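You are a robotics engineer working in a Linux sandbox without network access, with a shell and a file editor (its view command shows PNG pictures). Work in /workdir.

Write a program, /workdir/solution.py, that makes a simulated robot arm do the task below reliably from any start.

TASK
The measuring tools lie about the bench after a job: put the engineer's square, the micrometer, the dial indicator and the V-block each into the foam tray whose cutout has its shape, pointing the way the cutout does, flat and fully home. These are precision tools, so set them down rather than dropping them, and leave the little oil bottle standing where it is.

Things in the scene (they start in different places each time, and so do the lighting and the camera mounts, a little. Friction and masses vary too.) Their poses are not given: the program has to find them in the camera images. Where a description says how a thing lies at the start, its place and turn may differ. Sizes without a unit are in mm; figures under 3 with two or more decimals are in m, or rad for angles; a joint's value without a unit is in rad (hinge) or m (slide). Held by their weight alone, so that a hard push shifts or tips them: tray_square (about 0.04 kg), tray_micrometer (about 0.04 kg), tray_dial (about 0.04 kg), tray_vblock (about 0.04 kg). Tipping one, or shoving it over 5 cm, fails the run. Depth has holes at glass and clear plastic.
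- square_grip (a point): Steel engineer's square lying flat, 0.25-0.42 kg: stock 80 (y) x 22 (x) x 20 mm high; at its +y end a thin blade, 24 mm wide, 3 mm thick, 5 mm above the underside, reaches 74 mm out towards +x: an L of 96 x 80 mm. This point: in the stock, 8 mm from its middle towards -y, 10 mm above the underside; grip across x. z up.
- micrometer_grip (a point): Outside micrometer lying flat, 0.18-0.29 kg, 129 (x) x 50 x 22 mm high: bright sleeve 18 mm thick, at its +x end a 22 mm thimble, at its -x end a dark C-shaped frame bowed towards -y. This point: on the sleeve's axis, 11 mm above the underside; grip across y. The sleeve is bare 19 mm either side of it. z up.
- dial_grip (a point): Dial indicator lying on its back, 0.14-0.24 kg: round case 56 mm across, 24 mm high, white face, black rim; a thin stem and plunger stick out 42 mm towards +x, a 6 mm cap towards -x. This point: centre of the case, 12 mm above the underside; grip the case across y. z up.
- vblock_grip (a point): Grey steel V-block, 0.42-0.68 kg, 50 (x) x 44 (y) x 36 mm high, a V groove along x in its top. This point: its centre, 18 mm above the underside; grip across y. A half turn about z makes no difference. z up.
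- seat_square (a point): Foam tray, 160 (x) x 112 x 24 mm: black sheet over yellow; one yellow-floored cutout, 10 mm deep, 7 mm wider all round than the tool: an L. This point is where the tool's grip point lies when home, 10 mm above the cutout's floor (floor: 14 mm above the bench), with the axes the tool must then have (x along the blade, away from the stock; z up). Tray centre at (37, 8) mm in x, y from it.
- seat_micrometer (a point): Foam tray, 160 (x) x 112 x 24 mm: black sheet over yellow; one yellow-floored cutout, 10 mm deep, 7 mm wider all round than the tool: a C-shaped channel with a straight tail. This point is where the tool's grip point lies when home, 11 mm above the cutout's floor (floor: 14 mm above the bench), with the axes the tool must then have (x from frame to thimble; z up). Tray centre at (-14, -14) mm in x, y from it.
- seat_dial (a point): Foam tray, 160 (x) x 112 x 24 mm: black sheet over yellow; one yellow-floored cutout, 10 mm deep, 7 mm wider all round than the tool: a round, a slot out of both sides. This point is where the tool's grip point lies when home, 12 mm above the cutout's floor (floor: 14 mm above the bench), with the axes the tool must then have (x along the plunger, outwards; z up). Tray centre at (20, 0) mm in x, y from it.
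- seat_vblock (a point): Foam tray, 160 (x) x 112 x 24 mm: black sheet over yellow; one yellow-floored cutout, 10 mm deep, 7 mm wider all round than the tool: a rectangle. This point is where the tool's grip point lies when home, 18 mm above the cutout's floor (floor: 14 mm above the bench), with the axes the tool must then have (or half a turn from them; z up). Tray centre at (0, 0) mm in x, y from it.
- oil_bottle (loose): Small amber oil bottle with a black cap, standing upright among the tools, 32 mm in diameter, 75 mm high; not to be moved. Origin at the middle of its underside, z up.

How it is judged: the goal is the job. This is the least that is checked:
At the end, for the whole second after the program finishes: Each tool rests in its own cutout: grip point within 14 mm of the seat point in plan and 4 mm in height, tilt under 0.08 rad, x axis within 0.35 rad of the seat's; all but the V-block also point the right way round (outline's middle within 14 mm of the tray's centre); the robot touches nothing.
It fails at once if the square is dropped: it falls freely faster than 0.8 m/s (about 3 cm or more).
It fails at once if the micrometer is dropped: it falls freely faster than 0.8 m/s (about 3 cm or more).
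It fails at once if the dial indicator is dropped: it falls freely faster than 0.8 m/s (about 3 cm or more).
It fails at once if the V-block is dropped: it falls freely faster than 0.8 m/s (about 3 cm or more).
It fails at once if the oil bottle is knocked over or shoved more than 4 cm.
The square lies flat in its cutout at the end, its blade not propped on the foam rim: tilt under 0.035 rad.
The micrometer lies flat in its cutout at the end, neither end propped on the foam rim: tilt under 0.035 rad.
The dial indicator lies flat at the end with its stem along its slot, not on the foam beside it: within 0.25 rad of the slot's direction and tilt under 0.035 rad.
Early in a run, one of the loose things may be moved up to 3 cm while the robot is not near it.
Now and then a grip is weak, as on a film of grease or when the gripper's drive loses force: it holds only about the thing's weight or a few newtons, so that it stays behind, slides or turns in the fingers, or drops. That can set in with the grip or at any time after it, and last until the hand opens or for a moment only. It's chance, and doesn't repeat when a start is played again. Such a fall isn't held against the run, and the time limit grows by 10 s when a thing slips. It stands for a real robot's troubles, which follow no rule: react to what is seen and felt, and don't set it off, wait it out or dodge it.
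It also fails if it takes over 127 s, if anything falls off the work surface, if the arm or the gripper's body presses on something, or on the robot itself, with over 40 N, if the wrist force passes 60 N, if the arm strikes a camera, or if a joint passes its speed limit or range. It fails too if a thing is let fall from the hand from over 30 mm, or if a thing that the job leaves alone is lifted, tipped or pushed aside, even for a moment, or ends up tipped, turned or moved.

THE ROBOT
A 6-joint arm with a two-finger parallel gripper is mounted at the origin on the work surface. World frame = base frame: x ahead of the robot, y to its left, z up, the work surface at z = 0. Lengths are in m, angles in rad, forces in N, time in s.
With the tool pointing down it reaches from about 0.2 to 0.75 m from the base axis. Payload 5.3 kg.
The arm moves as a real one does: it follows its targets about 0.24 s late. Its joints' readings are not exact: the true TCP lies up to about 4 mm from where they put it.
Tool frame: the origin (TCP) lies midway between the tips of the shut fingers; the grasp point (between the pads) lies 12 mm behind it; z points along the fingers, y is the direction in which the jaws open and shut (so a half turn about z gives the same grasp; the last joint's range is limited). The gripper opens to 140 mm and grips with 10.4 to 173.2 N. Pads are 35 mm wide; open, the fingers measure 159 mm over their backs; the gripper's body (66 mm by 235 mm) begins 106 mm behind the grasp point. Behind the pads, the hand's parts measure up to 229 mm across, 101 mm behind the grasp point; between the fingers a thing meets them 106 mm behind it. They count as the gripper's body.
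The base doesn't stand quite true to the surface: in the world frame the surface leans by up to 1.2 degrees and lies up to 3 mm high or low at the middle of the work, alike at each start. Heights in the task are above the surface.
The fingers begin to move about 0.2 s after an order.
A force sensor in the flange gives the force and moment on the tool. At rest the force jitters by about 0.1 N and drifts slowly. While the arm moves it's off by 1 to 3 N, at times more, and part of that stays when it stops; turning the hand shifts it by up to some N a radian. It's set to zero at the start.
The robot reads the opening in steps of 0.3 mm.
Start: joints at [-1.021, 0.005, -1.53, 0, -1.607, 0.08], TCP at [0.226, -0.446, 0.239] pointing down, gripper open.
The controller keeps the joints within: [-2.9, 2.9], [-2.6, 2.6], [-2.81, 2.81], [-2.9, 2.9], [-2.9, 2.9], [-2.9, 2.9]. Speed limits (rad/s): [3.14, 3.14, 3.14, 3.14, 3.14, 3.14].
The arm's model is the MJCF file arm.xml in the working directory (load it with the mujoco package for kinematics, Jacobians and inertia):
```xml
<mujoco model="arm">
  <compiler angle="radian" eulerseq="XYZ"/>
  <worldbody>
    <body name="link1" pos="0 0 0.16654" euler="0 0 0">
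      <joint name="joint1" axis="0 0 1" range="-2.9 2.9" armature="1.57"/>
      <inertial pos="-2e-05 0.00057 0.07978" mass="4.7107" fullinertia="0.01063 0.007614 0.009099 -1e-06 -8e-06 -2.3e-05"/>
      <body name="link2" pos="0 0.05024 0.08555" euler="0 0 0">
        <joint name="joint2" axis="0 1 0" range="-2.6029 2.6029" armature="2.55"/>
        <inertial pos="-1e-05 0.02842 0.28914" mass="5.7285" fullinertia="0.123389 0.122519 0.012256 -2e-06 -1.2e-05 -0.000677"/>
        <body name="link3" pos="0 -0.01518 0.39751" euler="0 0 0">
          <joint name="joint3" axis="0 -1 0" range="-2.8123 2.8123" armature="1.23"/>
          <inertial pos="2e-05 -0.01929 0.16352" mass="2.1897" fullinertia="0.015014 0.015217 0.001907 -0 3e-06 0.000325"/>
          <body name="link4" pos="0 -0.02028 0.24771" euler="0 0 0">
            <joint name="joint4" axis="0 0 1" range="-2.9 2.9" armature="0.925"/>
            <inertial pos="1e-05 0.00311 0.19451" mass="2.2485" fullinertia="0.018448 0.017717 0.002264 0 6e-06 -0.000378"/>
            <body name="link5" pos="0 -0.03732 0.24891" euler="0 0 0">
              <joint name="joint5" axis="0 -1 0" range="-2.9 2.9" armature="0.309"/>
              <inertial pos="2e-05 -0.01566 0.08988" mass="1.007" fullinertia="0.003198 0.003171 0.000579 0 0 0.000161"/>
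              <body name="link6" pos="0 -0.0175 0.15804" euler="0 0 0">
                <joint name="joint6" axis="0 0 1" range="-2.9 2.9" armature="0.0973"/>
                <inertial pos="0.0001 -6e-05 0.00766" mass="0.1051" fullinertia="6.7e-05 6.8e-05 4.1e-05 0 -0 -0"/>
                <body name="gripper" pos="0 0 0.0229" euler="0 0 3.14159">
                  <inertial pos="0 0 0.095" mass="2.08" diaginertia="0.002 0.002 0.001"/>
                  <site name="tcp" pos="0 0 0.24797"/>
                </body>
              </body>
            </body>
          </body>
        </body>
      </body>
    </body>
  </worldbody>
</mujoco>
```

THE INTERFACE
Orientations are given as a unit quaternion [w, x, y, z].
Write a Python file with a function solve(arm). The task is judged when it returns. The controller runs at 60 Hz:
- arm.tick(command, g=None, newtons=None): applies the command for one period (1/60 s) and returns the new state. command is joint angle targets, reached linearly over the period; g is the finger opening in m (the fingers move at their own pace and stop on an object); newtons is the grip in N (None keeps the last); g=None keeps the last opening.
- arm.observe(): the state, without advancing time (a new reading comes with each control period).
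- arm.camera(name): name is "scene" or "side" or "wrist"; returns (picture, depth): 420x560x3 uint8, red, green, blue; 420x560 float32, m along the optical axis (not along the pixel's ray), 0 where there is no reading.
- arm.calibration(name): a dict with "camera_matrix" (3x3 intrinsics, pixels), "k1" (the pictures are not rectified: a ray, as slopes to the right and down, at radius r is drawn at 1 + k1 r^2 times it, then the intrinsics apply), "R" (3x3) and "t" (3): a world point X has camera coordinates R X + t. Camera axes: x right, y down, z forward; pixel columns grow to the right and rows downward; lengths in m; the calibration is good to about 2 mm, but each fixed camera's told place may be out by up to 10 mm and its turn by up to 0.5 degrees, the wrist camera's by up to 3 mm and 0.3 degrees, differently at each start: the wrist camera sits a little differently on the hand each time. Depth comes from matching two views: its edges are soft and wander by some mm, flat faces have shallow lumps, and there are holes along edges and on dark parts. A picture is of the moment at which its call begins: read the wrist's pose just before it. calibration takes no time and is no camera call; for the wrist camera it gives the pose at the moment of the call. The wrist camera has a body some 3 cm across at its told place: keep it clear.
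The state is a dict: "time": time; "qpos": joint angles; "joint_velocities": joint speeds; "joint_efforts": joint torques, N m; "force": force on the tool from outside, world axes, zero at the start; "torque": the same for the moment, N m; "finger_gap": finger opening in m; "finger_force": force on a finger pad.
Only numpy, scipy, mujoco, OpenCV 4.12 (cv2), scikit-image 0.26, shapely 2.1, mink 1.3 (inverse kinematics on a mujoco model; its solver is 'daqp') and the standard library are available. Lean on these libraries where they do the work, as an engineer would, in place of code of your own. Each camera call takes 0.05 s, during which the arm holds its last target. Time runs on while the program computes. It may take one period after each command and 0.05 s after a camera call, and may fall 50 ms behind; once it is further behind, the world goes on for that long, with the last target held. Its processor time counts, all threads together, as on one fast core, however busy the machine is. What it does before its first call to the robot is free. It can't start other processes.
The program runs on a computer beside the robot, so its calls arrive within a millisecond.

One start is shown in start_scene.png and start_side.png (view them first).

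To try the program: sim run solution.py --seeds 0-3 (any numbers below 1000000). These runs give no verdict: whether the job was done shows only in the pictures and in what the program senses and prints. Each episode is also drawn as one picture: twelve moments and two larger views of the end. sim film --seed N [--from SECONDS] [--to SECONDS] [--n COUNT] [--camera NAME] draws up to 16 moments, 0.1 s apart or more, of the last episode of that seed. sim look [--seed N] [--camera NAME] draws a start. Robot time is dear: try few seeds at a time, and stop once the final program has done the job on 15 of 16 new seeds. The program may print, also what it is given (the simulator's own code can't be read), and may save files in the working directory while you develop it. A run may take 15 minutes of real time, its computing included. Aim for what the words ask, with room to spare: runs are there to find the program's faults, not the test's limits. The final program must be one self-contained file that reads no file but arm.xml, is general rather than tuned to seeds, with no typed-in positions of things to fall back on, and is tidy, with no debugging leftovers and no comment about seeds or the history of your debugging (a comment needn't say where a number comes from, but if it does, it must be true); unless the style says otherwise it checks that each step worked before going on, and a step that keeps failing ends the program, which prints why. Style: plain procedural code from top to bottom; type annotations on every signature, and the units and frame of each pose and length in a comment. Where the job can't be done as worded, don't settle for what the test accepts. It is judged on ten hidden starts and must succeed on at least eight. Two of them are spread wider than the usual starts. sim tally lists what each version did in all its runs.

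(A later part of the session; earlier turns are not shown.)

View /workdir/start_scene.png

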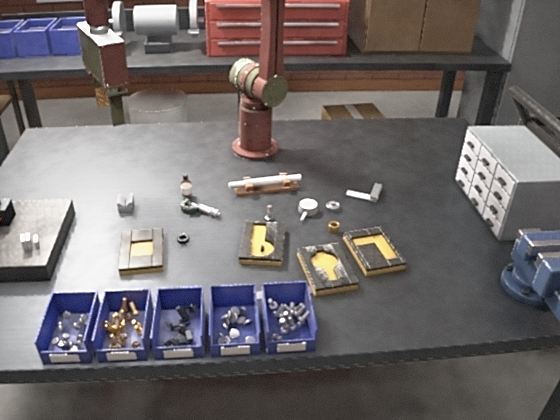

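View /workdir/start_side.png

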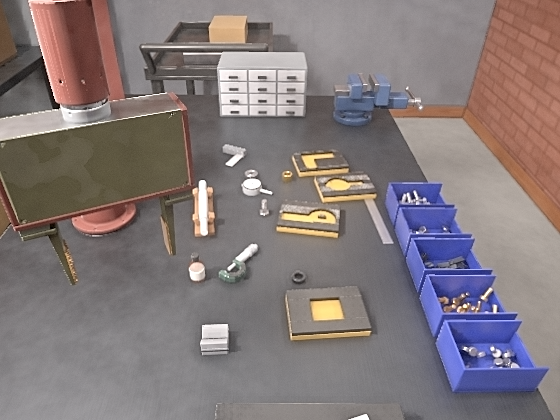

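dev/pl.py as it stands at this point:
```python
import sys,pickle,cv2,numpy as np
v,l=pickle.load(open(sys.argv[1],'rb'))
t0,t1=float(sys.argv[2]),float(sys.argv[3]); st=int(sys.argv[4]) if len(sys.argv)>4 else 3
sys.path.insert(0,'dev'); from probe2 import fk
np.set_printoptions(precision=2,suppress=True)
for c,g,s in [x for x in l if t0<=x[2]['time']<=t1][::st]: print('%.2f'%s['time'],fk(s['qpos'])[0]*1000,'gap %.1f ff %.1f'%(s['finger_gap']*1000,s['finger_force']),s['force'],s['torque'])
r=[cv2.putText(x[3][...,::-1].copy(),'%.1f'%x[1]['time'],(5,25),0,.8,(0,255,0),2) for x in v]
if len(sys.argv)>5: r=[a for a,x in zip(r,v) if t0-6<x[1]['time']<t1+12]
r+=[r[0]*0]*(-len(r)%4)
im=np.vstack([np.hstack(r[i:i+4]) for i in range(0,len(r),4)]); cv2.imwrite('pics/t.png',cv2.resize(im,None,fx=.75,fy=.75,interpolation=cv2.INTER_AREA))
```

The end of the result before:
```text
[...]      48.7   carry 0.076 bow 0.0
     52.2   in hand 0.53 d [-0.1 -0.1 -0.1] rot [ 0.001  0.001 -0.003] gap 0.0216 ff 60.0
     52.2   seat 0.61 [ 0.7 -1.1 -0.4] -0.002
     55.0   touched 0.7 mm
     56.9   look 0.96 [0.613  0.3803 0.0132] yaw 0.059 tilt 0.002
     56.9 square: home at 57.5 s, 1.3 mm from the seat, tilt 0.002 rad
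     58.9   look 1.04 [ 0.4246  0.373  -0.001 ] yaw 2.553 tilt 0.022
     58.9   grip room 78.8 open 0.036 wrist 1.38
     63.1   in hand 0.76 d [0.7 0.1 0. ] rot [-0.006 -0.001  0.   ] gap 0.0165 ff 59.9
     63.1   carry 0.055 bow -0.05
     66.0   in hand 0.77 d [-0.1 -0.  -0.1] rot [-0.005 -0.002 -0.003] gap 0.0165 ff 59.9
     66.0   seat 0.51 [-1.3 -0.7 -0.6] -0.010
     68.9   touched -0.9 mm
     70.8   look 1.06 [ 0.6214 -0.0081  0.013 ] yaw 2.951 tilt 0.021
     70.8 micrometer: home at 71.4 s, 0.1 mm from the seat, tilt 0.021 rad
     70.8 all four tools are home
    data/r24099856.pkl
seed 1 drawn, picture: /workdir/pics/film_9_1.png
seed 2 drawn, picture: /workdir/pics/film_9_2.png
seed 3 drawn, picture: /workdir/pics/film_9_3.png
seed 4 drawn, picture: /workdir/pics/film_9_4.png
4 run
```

```bash
cd /workdir; python dev/pl.py data/r24149371.pkl 40.5 42.7 4 1; cp pics/t.png pics/t0.png;  python dev/pl.py data/r24099856.pkl 0 0 4 1;  python dev/pl.py data/r24111707.pkl 41.5 45.6 4 >/tmp/a; python - <<'E'
import pickle,numpy as np
v,l=pickle.load(open('data/r24111707.pkl','rb'))
f=np.array([s['force'][2] for _,_,s in l]); t=np.array([s['time'] for _,_,s in l]); print(t[f>10].round(2), f[f>10].round())
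E
cat /tmp/a
```

View /workdir/pics/t0.png

View /workdir/pics/film_9_4.png

```text
40.50 [463.83  64.33  59.64] gap 35.9 ff 0.0 [-1.02  1.46  0.04] [-0.04 -0.03 -0.  ]
40.57 [463.69  64.43  50.54] gap 35.9 ff 0.0 [-0.33  0.98  0.25] [-0.04 -0.02 -0.  ]
40.63 [463.52  64.51  41.48] gap 35.9 ff 0.0 [ 0.21  1.1  -0.07] [-0.05 -0.02 -0.01]
40.70 [463.35  64.56  33.06] gap 35.9 ff 0.0 [-0.03  1.31 -0.21] [-0.03 -0.03 -0.01]
40.77 [463.19  64.6   25.83] gap 35.9 ff 0.0 [-0.07  1.59 -0.04] [-0.05 -0.03 -0.01]
40.83 [463.08  64.63  20.15] gap 35.9 ff 0.0 [ 0.21  1.08 -0.29] [-0.03 -0.02 -0.01]
40.90 [463.04  64.65  16.14] gap 35.9 ff 0.0 [ 0.41  1.3  -0.54] [-0.04 -0.02 -0.  ]
40.97 [463.08  64.67  13.59] gap 35.9 ff 0.0 [ 0.4   1.22 -0.64] [-0.03 -0.02  0.  ]
41.03 [463.16  64.7   12.06] gap 35.9 ff 0.0 [-0.1   0.83 -0.03] [-0.04 -0.02  0.  ]
41.10 [463.25  64.72  11.18] gap 35.9 ff 0.0 [-0.21  0.77  0.04] [-0.04 -0.02  0.  ]
41.17 [463.29  64.74  10.65] gap 35.9 ff 0.0 [-0.06  0.66  0.31] [-0.03 -0.02 -0.  ]
41.23 [463.32  64.75  10.35] gap 35.9 ff 0.0 [-0.    0.78  0.72] [-0.04 -0.02 -0.  ]
41.30 [463.3   64.75  10.15] gap 35.9 ff 0.0 [0.14 0.81 0.44] [-0.03 -0.02 -0.01]
41.37 [463.28  64.74  10.02] gap 35.9 ff 0.0 [0.09 0.87 0.49] [-0.04 -0.03 -0.  ]
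41.43 [463.25  64.74   9.93] gap 35.9 ff 0.0 [0.36 0.85 0.53] [-0.03 -0.02 -0.01]
41.50 [463.23  64.73   9.87] gap 25.8 ff 0.0 [0.18 0.93 0.28] [-0.04 -0.02 -0.01]
41.57 [463.25  64.74   9.87] gap 16.9 ff 60.0 [-0.21  1.    3.11] [-0.01  0.12 -0.01]
41.63 [463.25  64.74   9.87] gap 16.9 ff 60.0 [-0.38  1.16  3.18] [ 0.07  0.13 -0.02]
41.70 [463.26  64.74   9.88] gap 16.9 ff 60.0 [-0.39  1.38  3.3 ] [ 0.06  0.14 -0.01]
41.77 [463.25  64.74   9.87] gap 16.9 ff 60.0 [-0.56  1.19  3.23] [ 0.06  0.13 -0.02]
41.83 [463.25  64.74   9.87] gap 16.9 ff 60.0 [-0.22  1.18  3.26] [ 0.07  0.13 -0.02]
41.90 [463.25  64.74   9.87] gap 16.9 ff 60.0 [-0.38  1.33  3.27] [ 0.07  0.13 -0.01]
41.97 [463.25  64.74   9.87] gap 16.9 ff 60.0 [-0.27  1.35  3.15] [ 0.06  0.13 -0.02]
42.03 [462.98  64.67   9.88] gap 16.9 ff 60.0 [2.53 1.24 1.29] [ 0.02 -0.49 -0.  ]
42.10 [460.32  64.16  10.42] gap 16.9 ff 60.0 [-1.1   1.32 -3.99] [-0.04  0.04 -0.  ]
42.17 [459.13  63.93  13.4 ] gap 16.9 ff 60.0 [-0.33  1.12 -3.75] [-0.03  0.01 -0.01]
42.23 [459.96  64.14  18.03] gap 16.9 ff 60.0 [ 0.18  1.01 -2.9 ] [-0.   -0.08 -0.01]
42.30 [461.13  64.41  22.8 ] gap 16.9 ff 60.0 [ 0.    0.96 -1.7 ] [-0.01 -0.11 -0.  ]
42.37 [462.03  64.62  26.83] gap 16.9 ff 60.0 [ 0.58  0.52 -2.21] [-0.  -0.1  0. ]
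42.43 [462.62  64.76  29.78] gap 16.9 ff 60.0 [ 0.42  1.   -2.33] [ 0.   -0.09  0.  ]
42.50 [462.94  64.84  31.72] gap 16.9 ff 60.0 [ 0.45  0.96 -2.64] [-0.01 -0.09 -0.01]
42.57 [463.09  64.88  32.92] gap 16.9 ff 60.0 [-0.02  0.82 -2.49] [-0.01 -0.08  0.  ]
42.63 [463.16  64.9   33.64] gap 16.9 ff 60.0 [ 0.12  0.78 -2.79] [-0.02 -0.07 -0.  ]
[42.89 42.91 44.88 44.89 44.91 44.92 44.94 44.96 44.98 44.99 45.01 45.02
 45.04 45.06 57.42 57.44 57.46 57.48 57.49 57.51 57.52 57.54 57.56 57.58
 57.59 57.61 57.62 57.64 57.66 57.68 57.69 57.71 57.72 57.74 57.76 57.78
 57.79 57.81 57.82 57.84 57.86 57.88 57.89] [13. 12. 12. 14. 13. 13. 13. 13. 13. 13. 13. 13. 13. 13. 10. 18. 24. 25.
 25. 25. 25. 26. 26. 26. 26. 26. 26. 26. 26. 26. 26. 26. 26. 26. 26. 26.
 26. 26. 26. 26. 26. 23. 18.]
41.51 [ 436.64 -246.67   74.92] gap 35.9 ff 0.0 [1.26 0.48 1.56] [-0.03 -0.03  0.02]
41.58 [ 436.52 -246.63   68.16] gap 35.9 ff 0.0 [ 0.68 -0.08  1.89] [-0.04 -0.04  0.02]
41.64 [ 436.37 -246.58   60.05] gap 35.9 ff 0.0 [ 0.61  0.67 -0.34] [-0.03 -0.04  0.02]
41.71 [ 436.38 -246.09   51.01] gap 35.9 ff 0.0 [0.69 1.58 0.61] [-0.03 -0.04  0.02]
41.77 [ 436.35 -245.55   41.67] gap 35.9 ff 0.0 [1.04 1.39 0.57] [-0.03 -0.05  0.02]
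41.84 [ 436.18 -245.35   32.72] gap 35.9 ff 0.0 [ 0.83  0.61 -0.39] [-0.03 -0.04  0.01]
41.91 [ 436.   -245.18   24.73] gap 35.9 ff 0.0 [0.6  1.2  0.39] [-0.04 -0.03  0.03]
41.98 [ 435.83 -245.06   18.13] gap 35.9 ff 0.0 [1.16 0.77 0.19] [-0.04 -0.04  0.02]
42.04 [ 435.72 -244.99   13.22] gap 35.9 ff 0.0 [ 0.71  1.16 -0.07] [-0.03 -0.04  0.03]
42.11 [ 435.7  -244.98    9.94] gap 35.9 ff 0.0 [0.51 0.48 0.16] [-0.04 -0.04  0.02]
42.17 [ 435.76 -245.      7.93] gap 35.9 ff 0.0 [0.85 0.58 0.39] [-0.04 -0.03  0.02]
42.24 [ 435.83 -245.03    6.76] gap 35.9 ff 0.0 [0.5  0.65 0.44] [-0.04 -0.04  0.  ]
42.31 [ 435.9  -245.06    6.08] gap 35.9 ff 0.0 [1.23 0.57 0.85] [-0.04 -0.04  0.02]
42.38 [ 435.92 -245.08    5.68] gap 35.9 ff 0.0 [0.77 0.71 0.67] [-0.04 -0.03  0.02]
42.44 [ 435.91 -245.08    5.43] gap 35.9 ff 0.0 [0.55 0.79 0.7 ] [-0.04 -0.03  0.01]
42.51 [ 435.9  -245.08    5.27] gap 35.9 ff 0.0 [1.01 0.99 0.6 ] [-0.04 -0.03  0.02]
42.58 [ 435.88 -245.07    5.16] gap 35.9 ff 0.0 [0.94 0.81 0.66] [-0.04 -0.04  0.02]
42.64 [ 435.86 -245.06    5.09] gap 32.4 ff 0.0 [0.75 0.87 0.44] [-0.04 -0.04  0.01]
42.71 [ 435.77 -245.08    5.03] gap 17.5 ff 11.4 [-7.24 -3.62  4.23] [-0.24  0.34  0.02]
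42.77 [ 435.84 -245.05    5.05] gap 16.9 ff 60.0 [0.87 0.94 2.96] [ 0.03 -0.12  0.01]
42.84 [ 435.84 -245.05    5.05] gap 16.9 ff 60.0 [1.05 0.94 3.19] [ 0.03 -0.1   0.01]
42.91 [ 435.96 -245.18    5.17] gap 16.9 ff 29.2 [ 2.12 -2.82 11.85] [-0.75 -0.02  0.02]
43.12 [ 435.85 -245.08    5.07] gap 17.2 ff 19.1 [0.31 0.09 5.78] [-0.19  0.11  0.01]
43.19 [ 435.85 -245.07    5.07] gap 17.2 ff 19.1 [0.33 0.19 5.69] [-0.19  0.11  0.  ]
43.26 [ 436.11 -244.63    5.08] gap 17.2 ff 19.1 [-0.57 -1.55  5.63] [-0.53  0.25  0.02]
43.33 [ 436.95 -243.27    5.15] gap 17.2 ff 19.1 [-0.69 -0.16  3.65] [-0.2   0.28  0.02]
43.39 [ 437.5  -243.35    5.44] gap 17.2 ff 19.2 [-1.09 -0.37  6.18] [-0.11  0.41  0.03]
43.46 [ 437.95 -243.89    5.67] gap 16.2 ff 59.8 [0.79 1.44 4.57] [ 0.2  -0.08  0.02]
43.52 [ 437.79 -243.77    5.78] gap 16.2 ff 59.8 [2.21 0.99 3.73] [ 0.03 -0.42  0.02]
43.59 [ 436.62 -243.5     5.88] gap 16.2 ff 59.7 [2.01 1.02 2.26] [ 0.09 -0.4   0.03]
43.66 [ 434.95 -243.34    5.98] gap 16.2 ff 59.6 [2.02 0.71 0.46] [ 0.11 -0.32  0.03]
43.73 [ 433.87 -243.33    6.17] gap 16.2 ff 59.5 [ 1.18  0.87 -2.11] [ 0.17 -0.2   0.03]
43.79 [ 433.66 -243.55    6.66] gap 16.2 ff 59.5 [ 1.68  1.1  -3.04] [ 0.22 -0.13  0.02]
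43.86 [ 433.93 -243.96    7.32] gap 16.2 ff 59.5 [ 1.53  0.94 -2.8 ] [ 0.22 -0.16  0.02]
43.92 [ 434.33 -244.41    7.97] gap 16.2 ff 59.5 [ 1.11  0.66 -2.21] [ 0.21 -0.17  0.02]
43.99 [ 434.66 -244.75    8.5 ] gap 16.2 ff 59.5 [ 0.89  1.06 -2.32] [ 0.21 -0.16  0.01]
44.06 [ 434.88 -244.98    8.86] gap 16.2 ff 59.5 [ 1.02  0.79 -2.54] [ 0.22 -0.16  0.02]
44.12 [ 435.02 -245.14    9.09] gap 16.2 ff 59.5 [ 1.03  1.06 -2.58] [ 0.21 -0.16  0.02]
44.19 [ 435.1  -245.24    9.17] gap 16.2 ff 59.5 [ 0.93  0.92 -2.32] [ 0.22 -0.17  0.02]
44.26 [ 435.1  -245.29    9.19] gap 16.2 ff 59.5 [ 1.01  1.09 -2.6 ] [ 0.22 -0.17  0.02]
44.33 [ 434.97 -245.29    8.91] gap 16.2 ff 59.5 [ 0.94  0.99 -2.87] [ 0.22 -0.17  0.02]
44.39 [ 434.79 -245.23    8.54] gap 16.2 ff 59.5 [ 0.98  0.96 -2.59] [ 0.22 -0.18  0.02]
44.46 [ 434.62 -245.18    8.19] gap 16.2 ff 59.5 [ 0.91  1.15 -2.6 ] [ 0.22 -0.17  0.02]
44.52 [ 434.46 -245.14    7.85] gap 16.2 ff 59.5 [ 0.94  1.14 -2.54] [ 0.22 -0.17  0.02]
44.59 [ 434.3  -245.1     7.51] gap 16.2 ff 59.5 [ 1.18  0.94 -2.52] [ 0.22 -0.17  0.02]
44.66 [ 435.21 -245.42    7.12] gap 16.2 ff 59.5 [ 0.87  1.16 -3.19] [ 0.23 -0.17  0.02]
44.73 [ 436.22 -245.78    6.74] gap 16.2 ff 59.5 [ 0.83  1.05 -3.01] [ 0.22 -0.17  0.01]
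44.79 [ 437.   -246.04    6.36] gap 16.2 ff 59.5 [ 0.98  0.94 -2.61] [ 0.23 -0.16  0.01]
44.86 [ 437.16 -246.14    5.89] gap 16.2 ff 60.1 [-0.02  2.68  9.37] [ 0.62  0.27 -0.04]
44.92 [ 437.15 -246.17    5.83] gap 16.2 ff 60.2 [-0.79  3.54 12.54] [ 0.75  0.46 -0.06]
44.99 [ 437.16 -246.18    5.84] gap 16.2 ff 60.2 [-1.03  3.29 12.78] [ 0.7   0.49 -0.06]
45.06 [ 437.15 -246.17    5.83] gap 16.2 ff 60.2 [-0.81  3.33 12.61] [ 0.69  0.49 -0.06]
45.12 [ 437.17 -246.19    5.8 ] gap 23.9 ff 0.0 [2.13 0.07 2.06] [ 0.04 -0.3   0.03]
45.19 [ 437.11 -246.16    5.74] gap 27.0 ff 0.0 [0.96 0.95 0.57] [ 0.14 -0.19  0.02]
45.26 [ 437.08 -246.13    5.71] gap 27.7 ff 0.0 [ 0.26  1.19 -0.16] [ 0.19 -0.1   0.01]
45.33 [ 436.79 -246.03    5.51] gap 28.0 ff 0.0 [1.02 0.9  0.12] [ 0.16 -0.16  0.02]
45.39 [ 436.5  -245.92    5.3 ] gap 28.0 ff 0.0 [1.25 0.98 0.22] [ 0.15 -0.16  0.02]
45.46 [ 436.32 -245.85    5.17] gap 28.0 ff 0.0 [1.09 1.16 0.06] [ 0.16 -0.15  0.01]
45.52 [ 436.31 -245.84    5.17] gap 28.0 ff 0.0 [ 2.53  0.5  -0.37] [ 0.11 -0.31  0.04]
45.59 [ 434.05 -245.09    5.83] gap 28.0 ff 0.0 [ 2.54 -0.07 -0.83] [ 0.11 -0.28  0.03]
```

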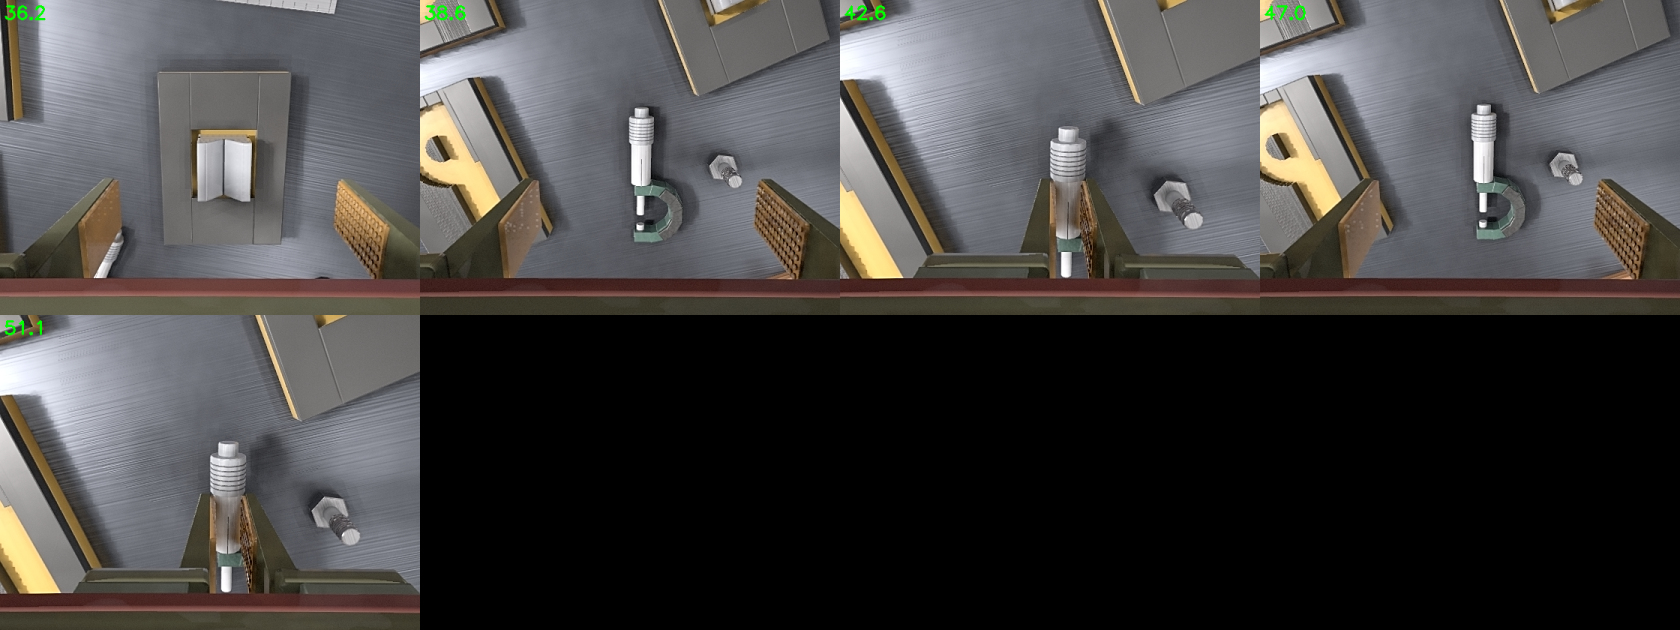

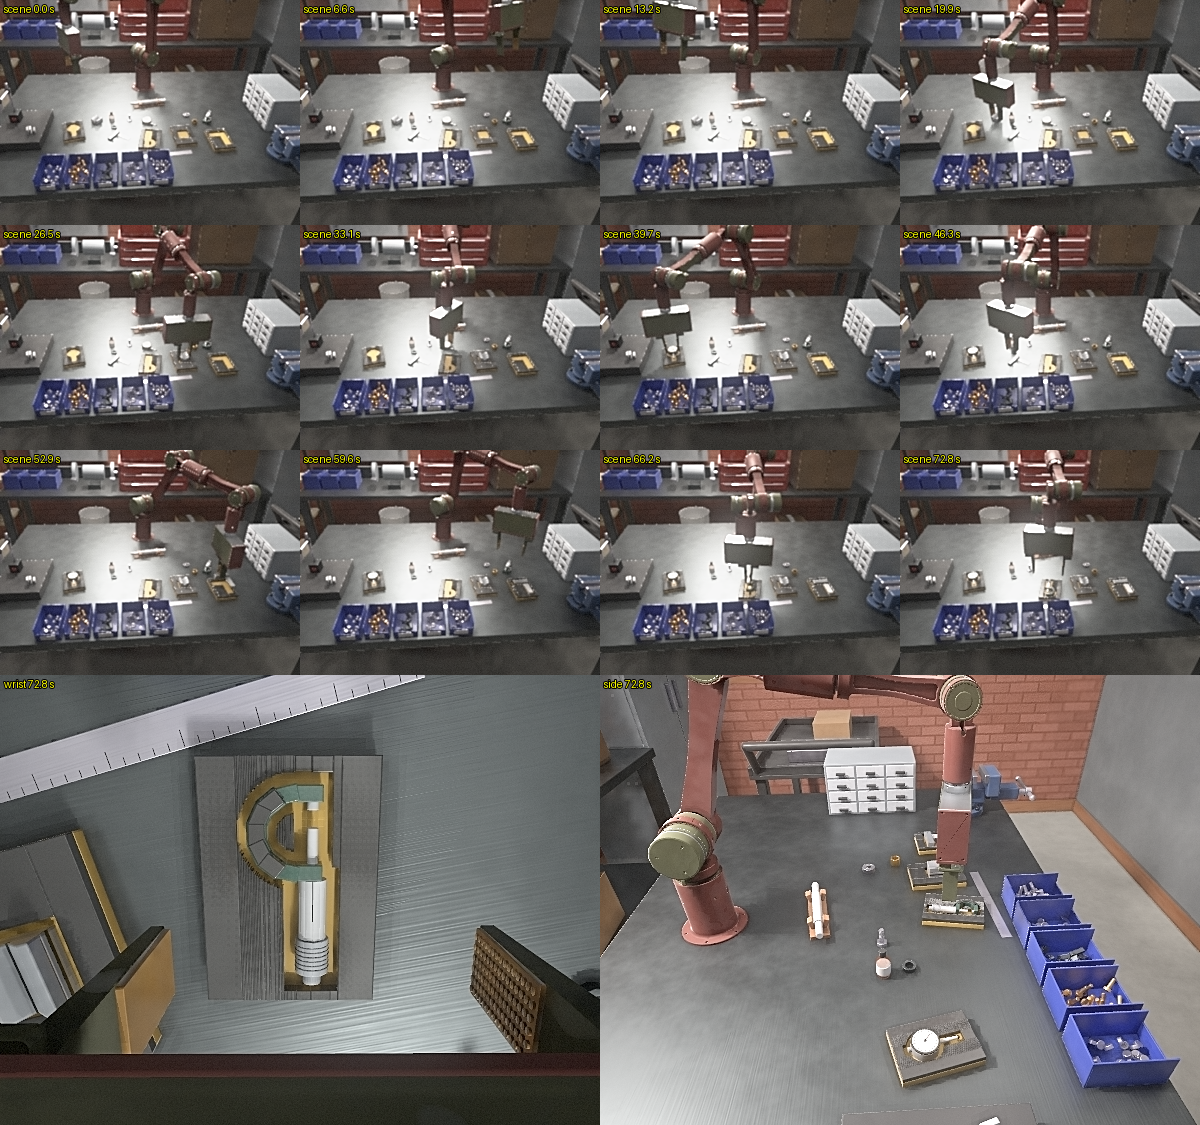

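```bash
cd /workdir; cp pics/t.png pics/t1.png; python dev/pl.py data/r24111707.pkl 56.9 58.3 3; echo; python dev/pl.py data/r24094668.pkl 63.1 64.5 4;echo; python dev/pl.py data/r24099856.pkl 68.6 70 4 >/tmp/a; cat /tmp/a; python dev/pl.py data/r24099856.pkl 0 0 4 1
```

View /workdir/pics/t.png

```text
56.91 [598.14 -98.    22.12] gap 16.9 ff 60.0 [ 1.39  4.8  -1.77] [-0.03 -0.02  0.08]
56.96 [598.14 -98.    21.63] gap 16.9 ff 60.0 [ 0.95  4.69 -1.96] [-0.04 -0.02  0.08]
57.01 [598.13 -98.01  21.13] gap 16.9 ff 60.0 [ 0.95  4.88 -1.89] [-0.03 -0.02  0.08]
57.06 [598.13 -98.    20.63] gap 16.9 ff 60.0 [ 1.41  4.86 -1.77] [-0.04 -0.01  0.08]
57.11 [598.11 -98.01  20.13] gap 16.9 ff 60.0 [ 1.28  4.97 -1.85] [-0.04 -0.01  0.08]
57.16 [598.11 -98.01  19.63] gap 16.9 ff 60.0 [ 1.38  4.95 -2.32] [-0.04 -0.01  0.08]
57.21 [598.17 -98.03  19.45] gap 16.9 ff 60.0 [-0.13  5.26  4.4 ] [0.04 0.33 0.1 ]
57.26 [598.35 -98.05  19.43] gap 16.9 ff 60.0 [0.15 5.31 4.74] [0.07 0.36 0.12]
57.31 [598.41 -98.06  19.44] gap 16.9 ff 60.0 [-0.01  5.1   5.19] [0.08 0.36 0.11]
57.36 [598.41 -98.06  19.44] gap 16.9 ff 60.0 [-0.1   5.04  5.38] [0.08 0.37 0.11]
57.41 [598.42 -98.04  19.41] gap 17.8 ff 0.5 [1.97 4.53 1.04] [ 0.09 -0.11  0.08]
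57.46 [598.61 -98.14  19.68] gap 24.2 ff 11.6 [ 0.24  3.85 23.85] [-0.13  0.35  0.12]
57.51 [598.65 -98.14  19.71] gap 26.4 ff 12.4 [ 1.9   3.49 25.29] [-0.   -0.05  0.11]
57.56 [598.65 -98.13  19.7 ] gap 27.3 ff 12.8 [ 1.32  4.42 25.95] [-0.   -0.03  0.11]
57.61 [598.66 -98.14  19.7 ] gap 27.7 ff 12.6 [ 1.59  4.09 25.73] [-0.19 -0.09  0.1 ]
57.66 [598.66 -98.15  19.72] gap 27.7 ff 12.8 [ 1.56  4.26 26.  ] [-0.03 -0.07  0.11]
57.71 [598.66 -98.14  19.71] gap 27.7 ff 12.8 [ 1.69  4.53 25.94] [-0.05 -0.06  0.1 ]
57.76 [598.66 -98.13  19.71] gap 27.7 ff 12.8 [ 1.59  4.42 26.02] [-0.04 -0.06  0.11]
57.81 [598.66 -98.14  19.71] gap 27.7 ff 12.8 [ 1.86  4.5  25.91] [-0.04 -0.06  0.11]
57.86 [598.66 -98.14  19.71] gap 27.7 ff 12.8 [ 1.58  4.56 26.15] [-0.05 -0.07  0.11]
57.91 [598.67 -98.11  19.79] gap 27.7 ff 3.1 [2.98 3.94 6.42] [-0.25 -0.48  0.1 ]
57.96 [597.1  -97.9   20.56] gap 28.0 ff 0.0 [ 1.24  4.4  -2.67] [-0.08 -0.11  0.08]
58.01 [595.09 -97.64  24.66] gap 28.0 ff 0.0 [-0.43  5.16 -4.79] [-0.04  0.06  0.09]
58.06 [594.75 -97.56  32.71] gap 28.0 ff 0.0 [-0.36  4.54 -1.05] [-0.02  0.02  0.09]
58.11 [595.63 -97.61  42.75] gap 28.0 ff 0.0 [ 0.6   3.93 -0.93] [-0.02 -0.06  0.08]
58.16 [596.56 -97.68  53.43] gap 28.0 ff 0.0 [ 0.79  4.15 -0.89] [-0.02 -0.07  0.08]
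58.21 [597.31 -97.73  63.83] gap 28.0 ff 0.0 [0.76 5.27 0.12] [-0.   -0.06  0.07]
58.26 [597.88 -97.75  73.09] gap 28.0 ff 0.0 [0.56 5.55 0.62] [ 0.   -0.06  0.09]

63.11 [554.92 -59.06  23.74] gap 16.5 ff 59.8 [-1.57  0.39 -1.6 ] [-0.05  0.01  0.  ]
63.17 [554.92 -59.07  23.08] gap 16.5 ff 59.8 [-1.66  0.36 -1.39] [-0.05  0.02 -0.  ]
63.24 [554.9  -59.07  22.41] gap 16.5 ff 59.8 [-1.08  0.37 -1.58] [-0.05  0.02  0.  ]
63.31 [554.89 -59.07  21.75] gap 16.5 ff 59.8 [-1.11  0.18 -1.74] [-0.05  0.01  0.  ]
63.38 [554.89 -59.08  21.1 ] gap 16.5 ff 59.9 [-1.61  0.33  0.22] [-0.02  0.06  0.01]
63.44 [555.11 -59.11  21.01] gap 16.5 ff 60.1 [-2.59  0.62  6.99] [0.05 0.42 0.02]
63.51 [555.32 -59.12  21.01] gap 16.5 ff 60.1 [-2.67  0.71  6.65] [0.06 0.41 0.02]
63.58 [555.3  -59.12  21.  ] gap 16.5 ff 60.1 [-2.48  0.47  6.67] [0.05 0.41 0.03]
63.64 [555.25 -59.13  20.94] gap 20.0 ff 2.8 [-2.53 -0.53  3.37] [-0.21  0.14  0.02]
63.71 [555.36 -58.96  21.  ] gap 26.1 ff 3.1 [-0.82  1.68  5.87] [ 0.31 -0.13  0.01]
63.77 [555.38 -58.85  21.01] gap 27.3 ff 2.5 [-1.09  1.55  5.14] [ 0.29 -0.07  0.01]
63.84 [555.38 -58.78  21.01] gap 28.0 ff 2.7 [-1.    1.76  5.41] [ 0.32 -0.05  0.01]
63.91 [555.39 -58.75  21.01] gap 28.0 ff 2.8 [-1.04  1.75  5.47] [ 0.31 -0.05  0.  ]
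63.98 [555.37 -58.74  21.  ] gap 28.0 ff 2.8 [-1.05  1.6   5.64] [ 0.28 -0.04  0.01]
64.04 [555.38 -58.74  21.01] gap 28.0 ff 2.8 [-1.17  1.44  5.49] [ 0.29 -0.04  0.01]
64.11 [555.38 -58.74  21.01] gap 28.0 ff 2.8 [-1.22  1.53  5.43] [ 0.29 -0.04  0.01]
64.17 [554.06 -58.67  21.5 ] gap 28.0 ff 0.0 [ 1.11 -0.22 -3.19] [-0.03 -0.13 -0.01]
64.24 [551.41 -58.49  27.32] gap 28.0 ff 0.0 [-1.51  0.26 -4.9 ] [-0.02  0.09  0.  ]
64.31 [551.88 -58.45  39.06] gap 28.0 ff 0.0 [-0.16 -0.03 -3.11] [-0.03 -0.02  0.  ]
64.38 [553.14 -58.44  53.02] gap 28.0 ff 0.0 [-0.4  -0.71 -0.26] [-0.03 -0.05 -0.  ]
64.44 [554.12 -58.44  66.97] gap 28.0 ff 0.0 [-1.42 -0.36  0.75] [-0.03 -0.04  0.  ]

68.60 [620.76 -11.06  23.51] gap 16.5 ff 59.9 [ 2.77 -1.22 -1.39] [-0.08 -0.06  0.02]
68.67 [620.75 -11.07  22.85] gap 16.5 ff 59.9 [ 2.36 -0.84 -1.18] [-0.07 -0.05  0.02]
68.73 [620.74 -11.07  22.18] gap 16.5 ff 59.9 [ 2.45 -0.62 -1.53] [-0.07 -0.06  0.02]
68.80 [620.74 -11.08  21.52] gap 16.5 ff 59.9 [ 2.42 -1.02 -1.44] [-0.08 -0.06  0.03]
68.87 [620.74 -11.09  20.89] gap 16.5 ff 59.9 [ 1.77 -1.35 -0.2 ] [-0.07 -0.07  0.03]
68.93 [620.92 -11.09  20.8 ] gap 16.5 ff 60.1 [ 0.46 -1.42  6.  ] [-0.03  0.31  0.04]
69.00 [621.08 -11.08  20.78] gap 16.5 ff 60.0 [ 0.55 -1.18  6.36] [-0.02  0.3   0.05]
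69.07 [621.08 -11.08  20.78] gap 16.5 ff 60.0 [ 0.74 -1.11  6.33] [-0.03  0.3   0.05]
69.13 [621.02 -11.14  20.72] gap 20.0 ff 5.1 [ 0.21 -3.89  7.37] [-0.76  0.23  0.07]
69.20 [621.18 -11.13  20.88] gap 26.1 ff 6.2 [ 2.12 -3.66 12.61] [-0.7   0.    0.01]
69.27 [621.17 -11.14  20.87] gap 27.3 ff 6.0 [ 2.09 -3.19 12.43] [-0.65  0.01  0.01]
69.33 [621.18 -11.17  20.88] gap 27.7 ff 6.1 [ 1.78 -4.05 12.53] [-0.74  0.04  0.01]
69.40 [621.18 -11.16  20.88] gap 28.0 ff 6.1 [ 1.86 -4.14 12.52] [-0.74  0.04  0.01]
69.47 [621.17 -11.16  20.88] gap 28.0 ff 6.1 [ 1.99 -4.03 12.56] [-0.75  0.03  0.01]
69.53 [621.18 -11.16  20.89] gap 28.0 ff 6.1 [ 1.79 -3.94 12.45] [-0.75  0.04  0.01]
69.60 [621.16 -11.12  20.92] gap 28.0 ff 2.4 [ 4.19 -3.18  4.75] [-0.44 -0.41 -0.03]
69.67 [618.82 -11.11  22.85] gap 28.0 ff 0.0 [ 2.48 -1.56 -3.8 ] [-0.02 -0.09  0.02]
69.73 [617.26 -11.12  31.3 ] gap 28.0 ff 0.0 [ 2.05 -1.9  -3.22] [-0.05 -0.03  0.03]
69.80 [618.3  -11.05  44.49] gap 28.0 ff 0.0 [ 2.64 -1.36 -1.11] [-0.09 -0.14  0.03]
69.87 [619.49 -10.95  58.78] gap 28.0 ff 0.0 [ 2.02 -1.29 -0.99] [-0.05 -0.15  0.02]
69.93 [620.33 -10.88  72.  ] gap 28.0 ff 0.0 [ 2.25 -1.36  0.97] [-0.06 -0.15  0.02]
70.00 [620.73 -10.83  82.63] gap 28.0 ff 0.0 [ 3.16 -2.04  0.69] [-0.06 -0.14  0.03]
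```

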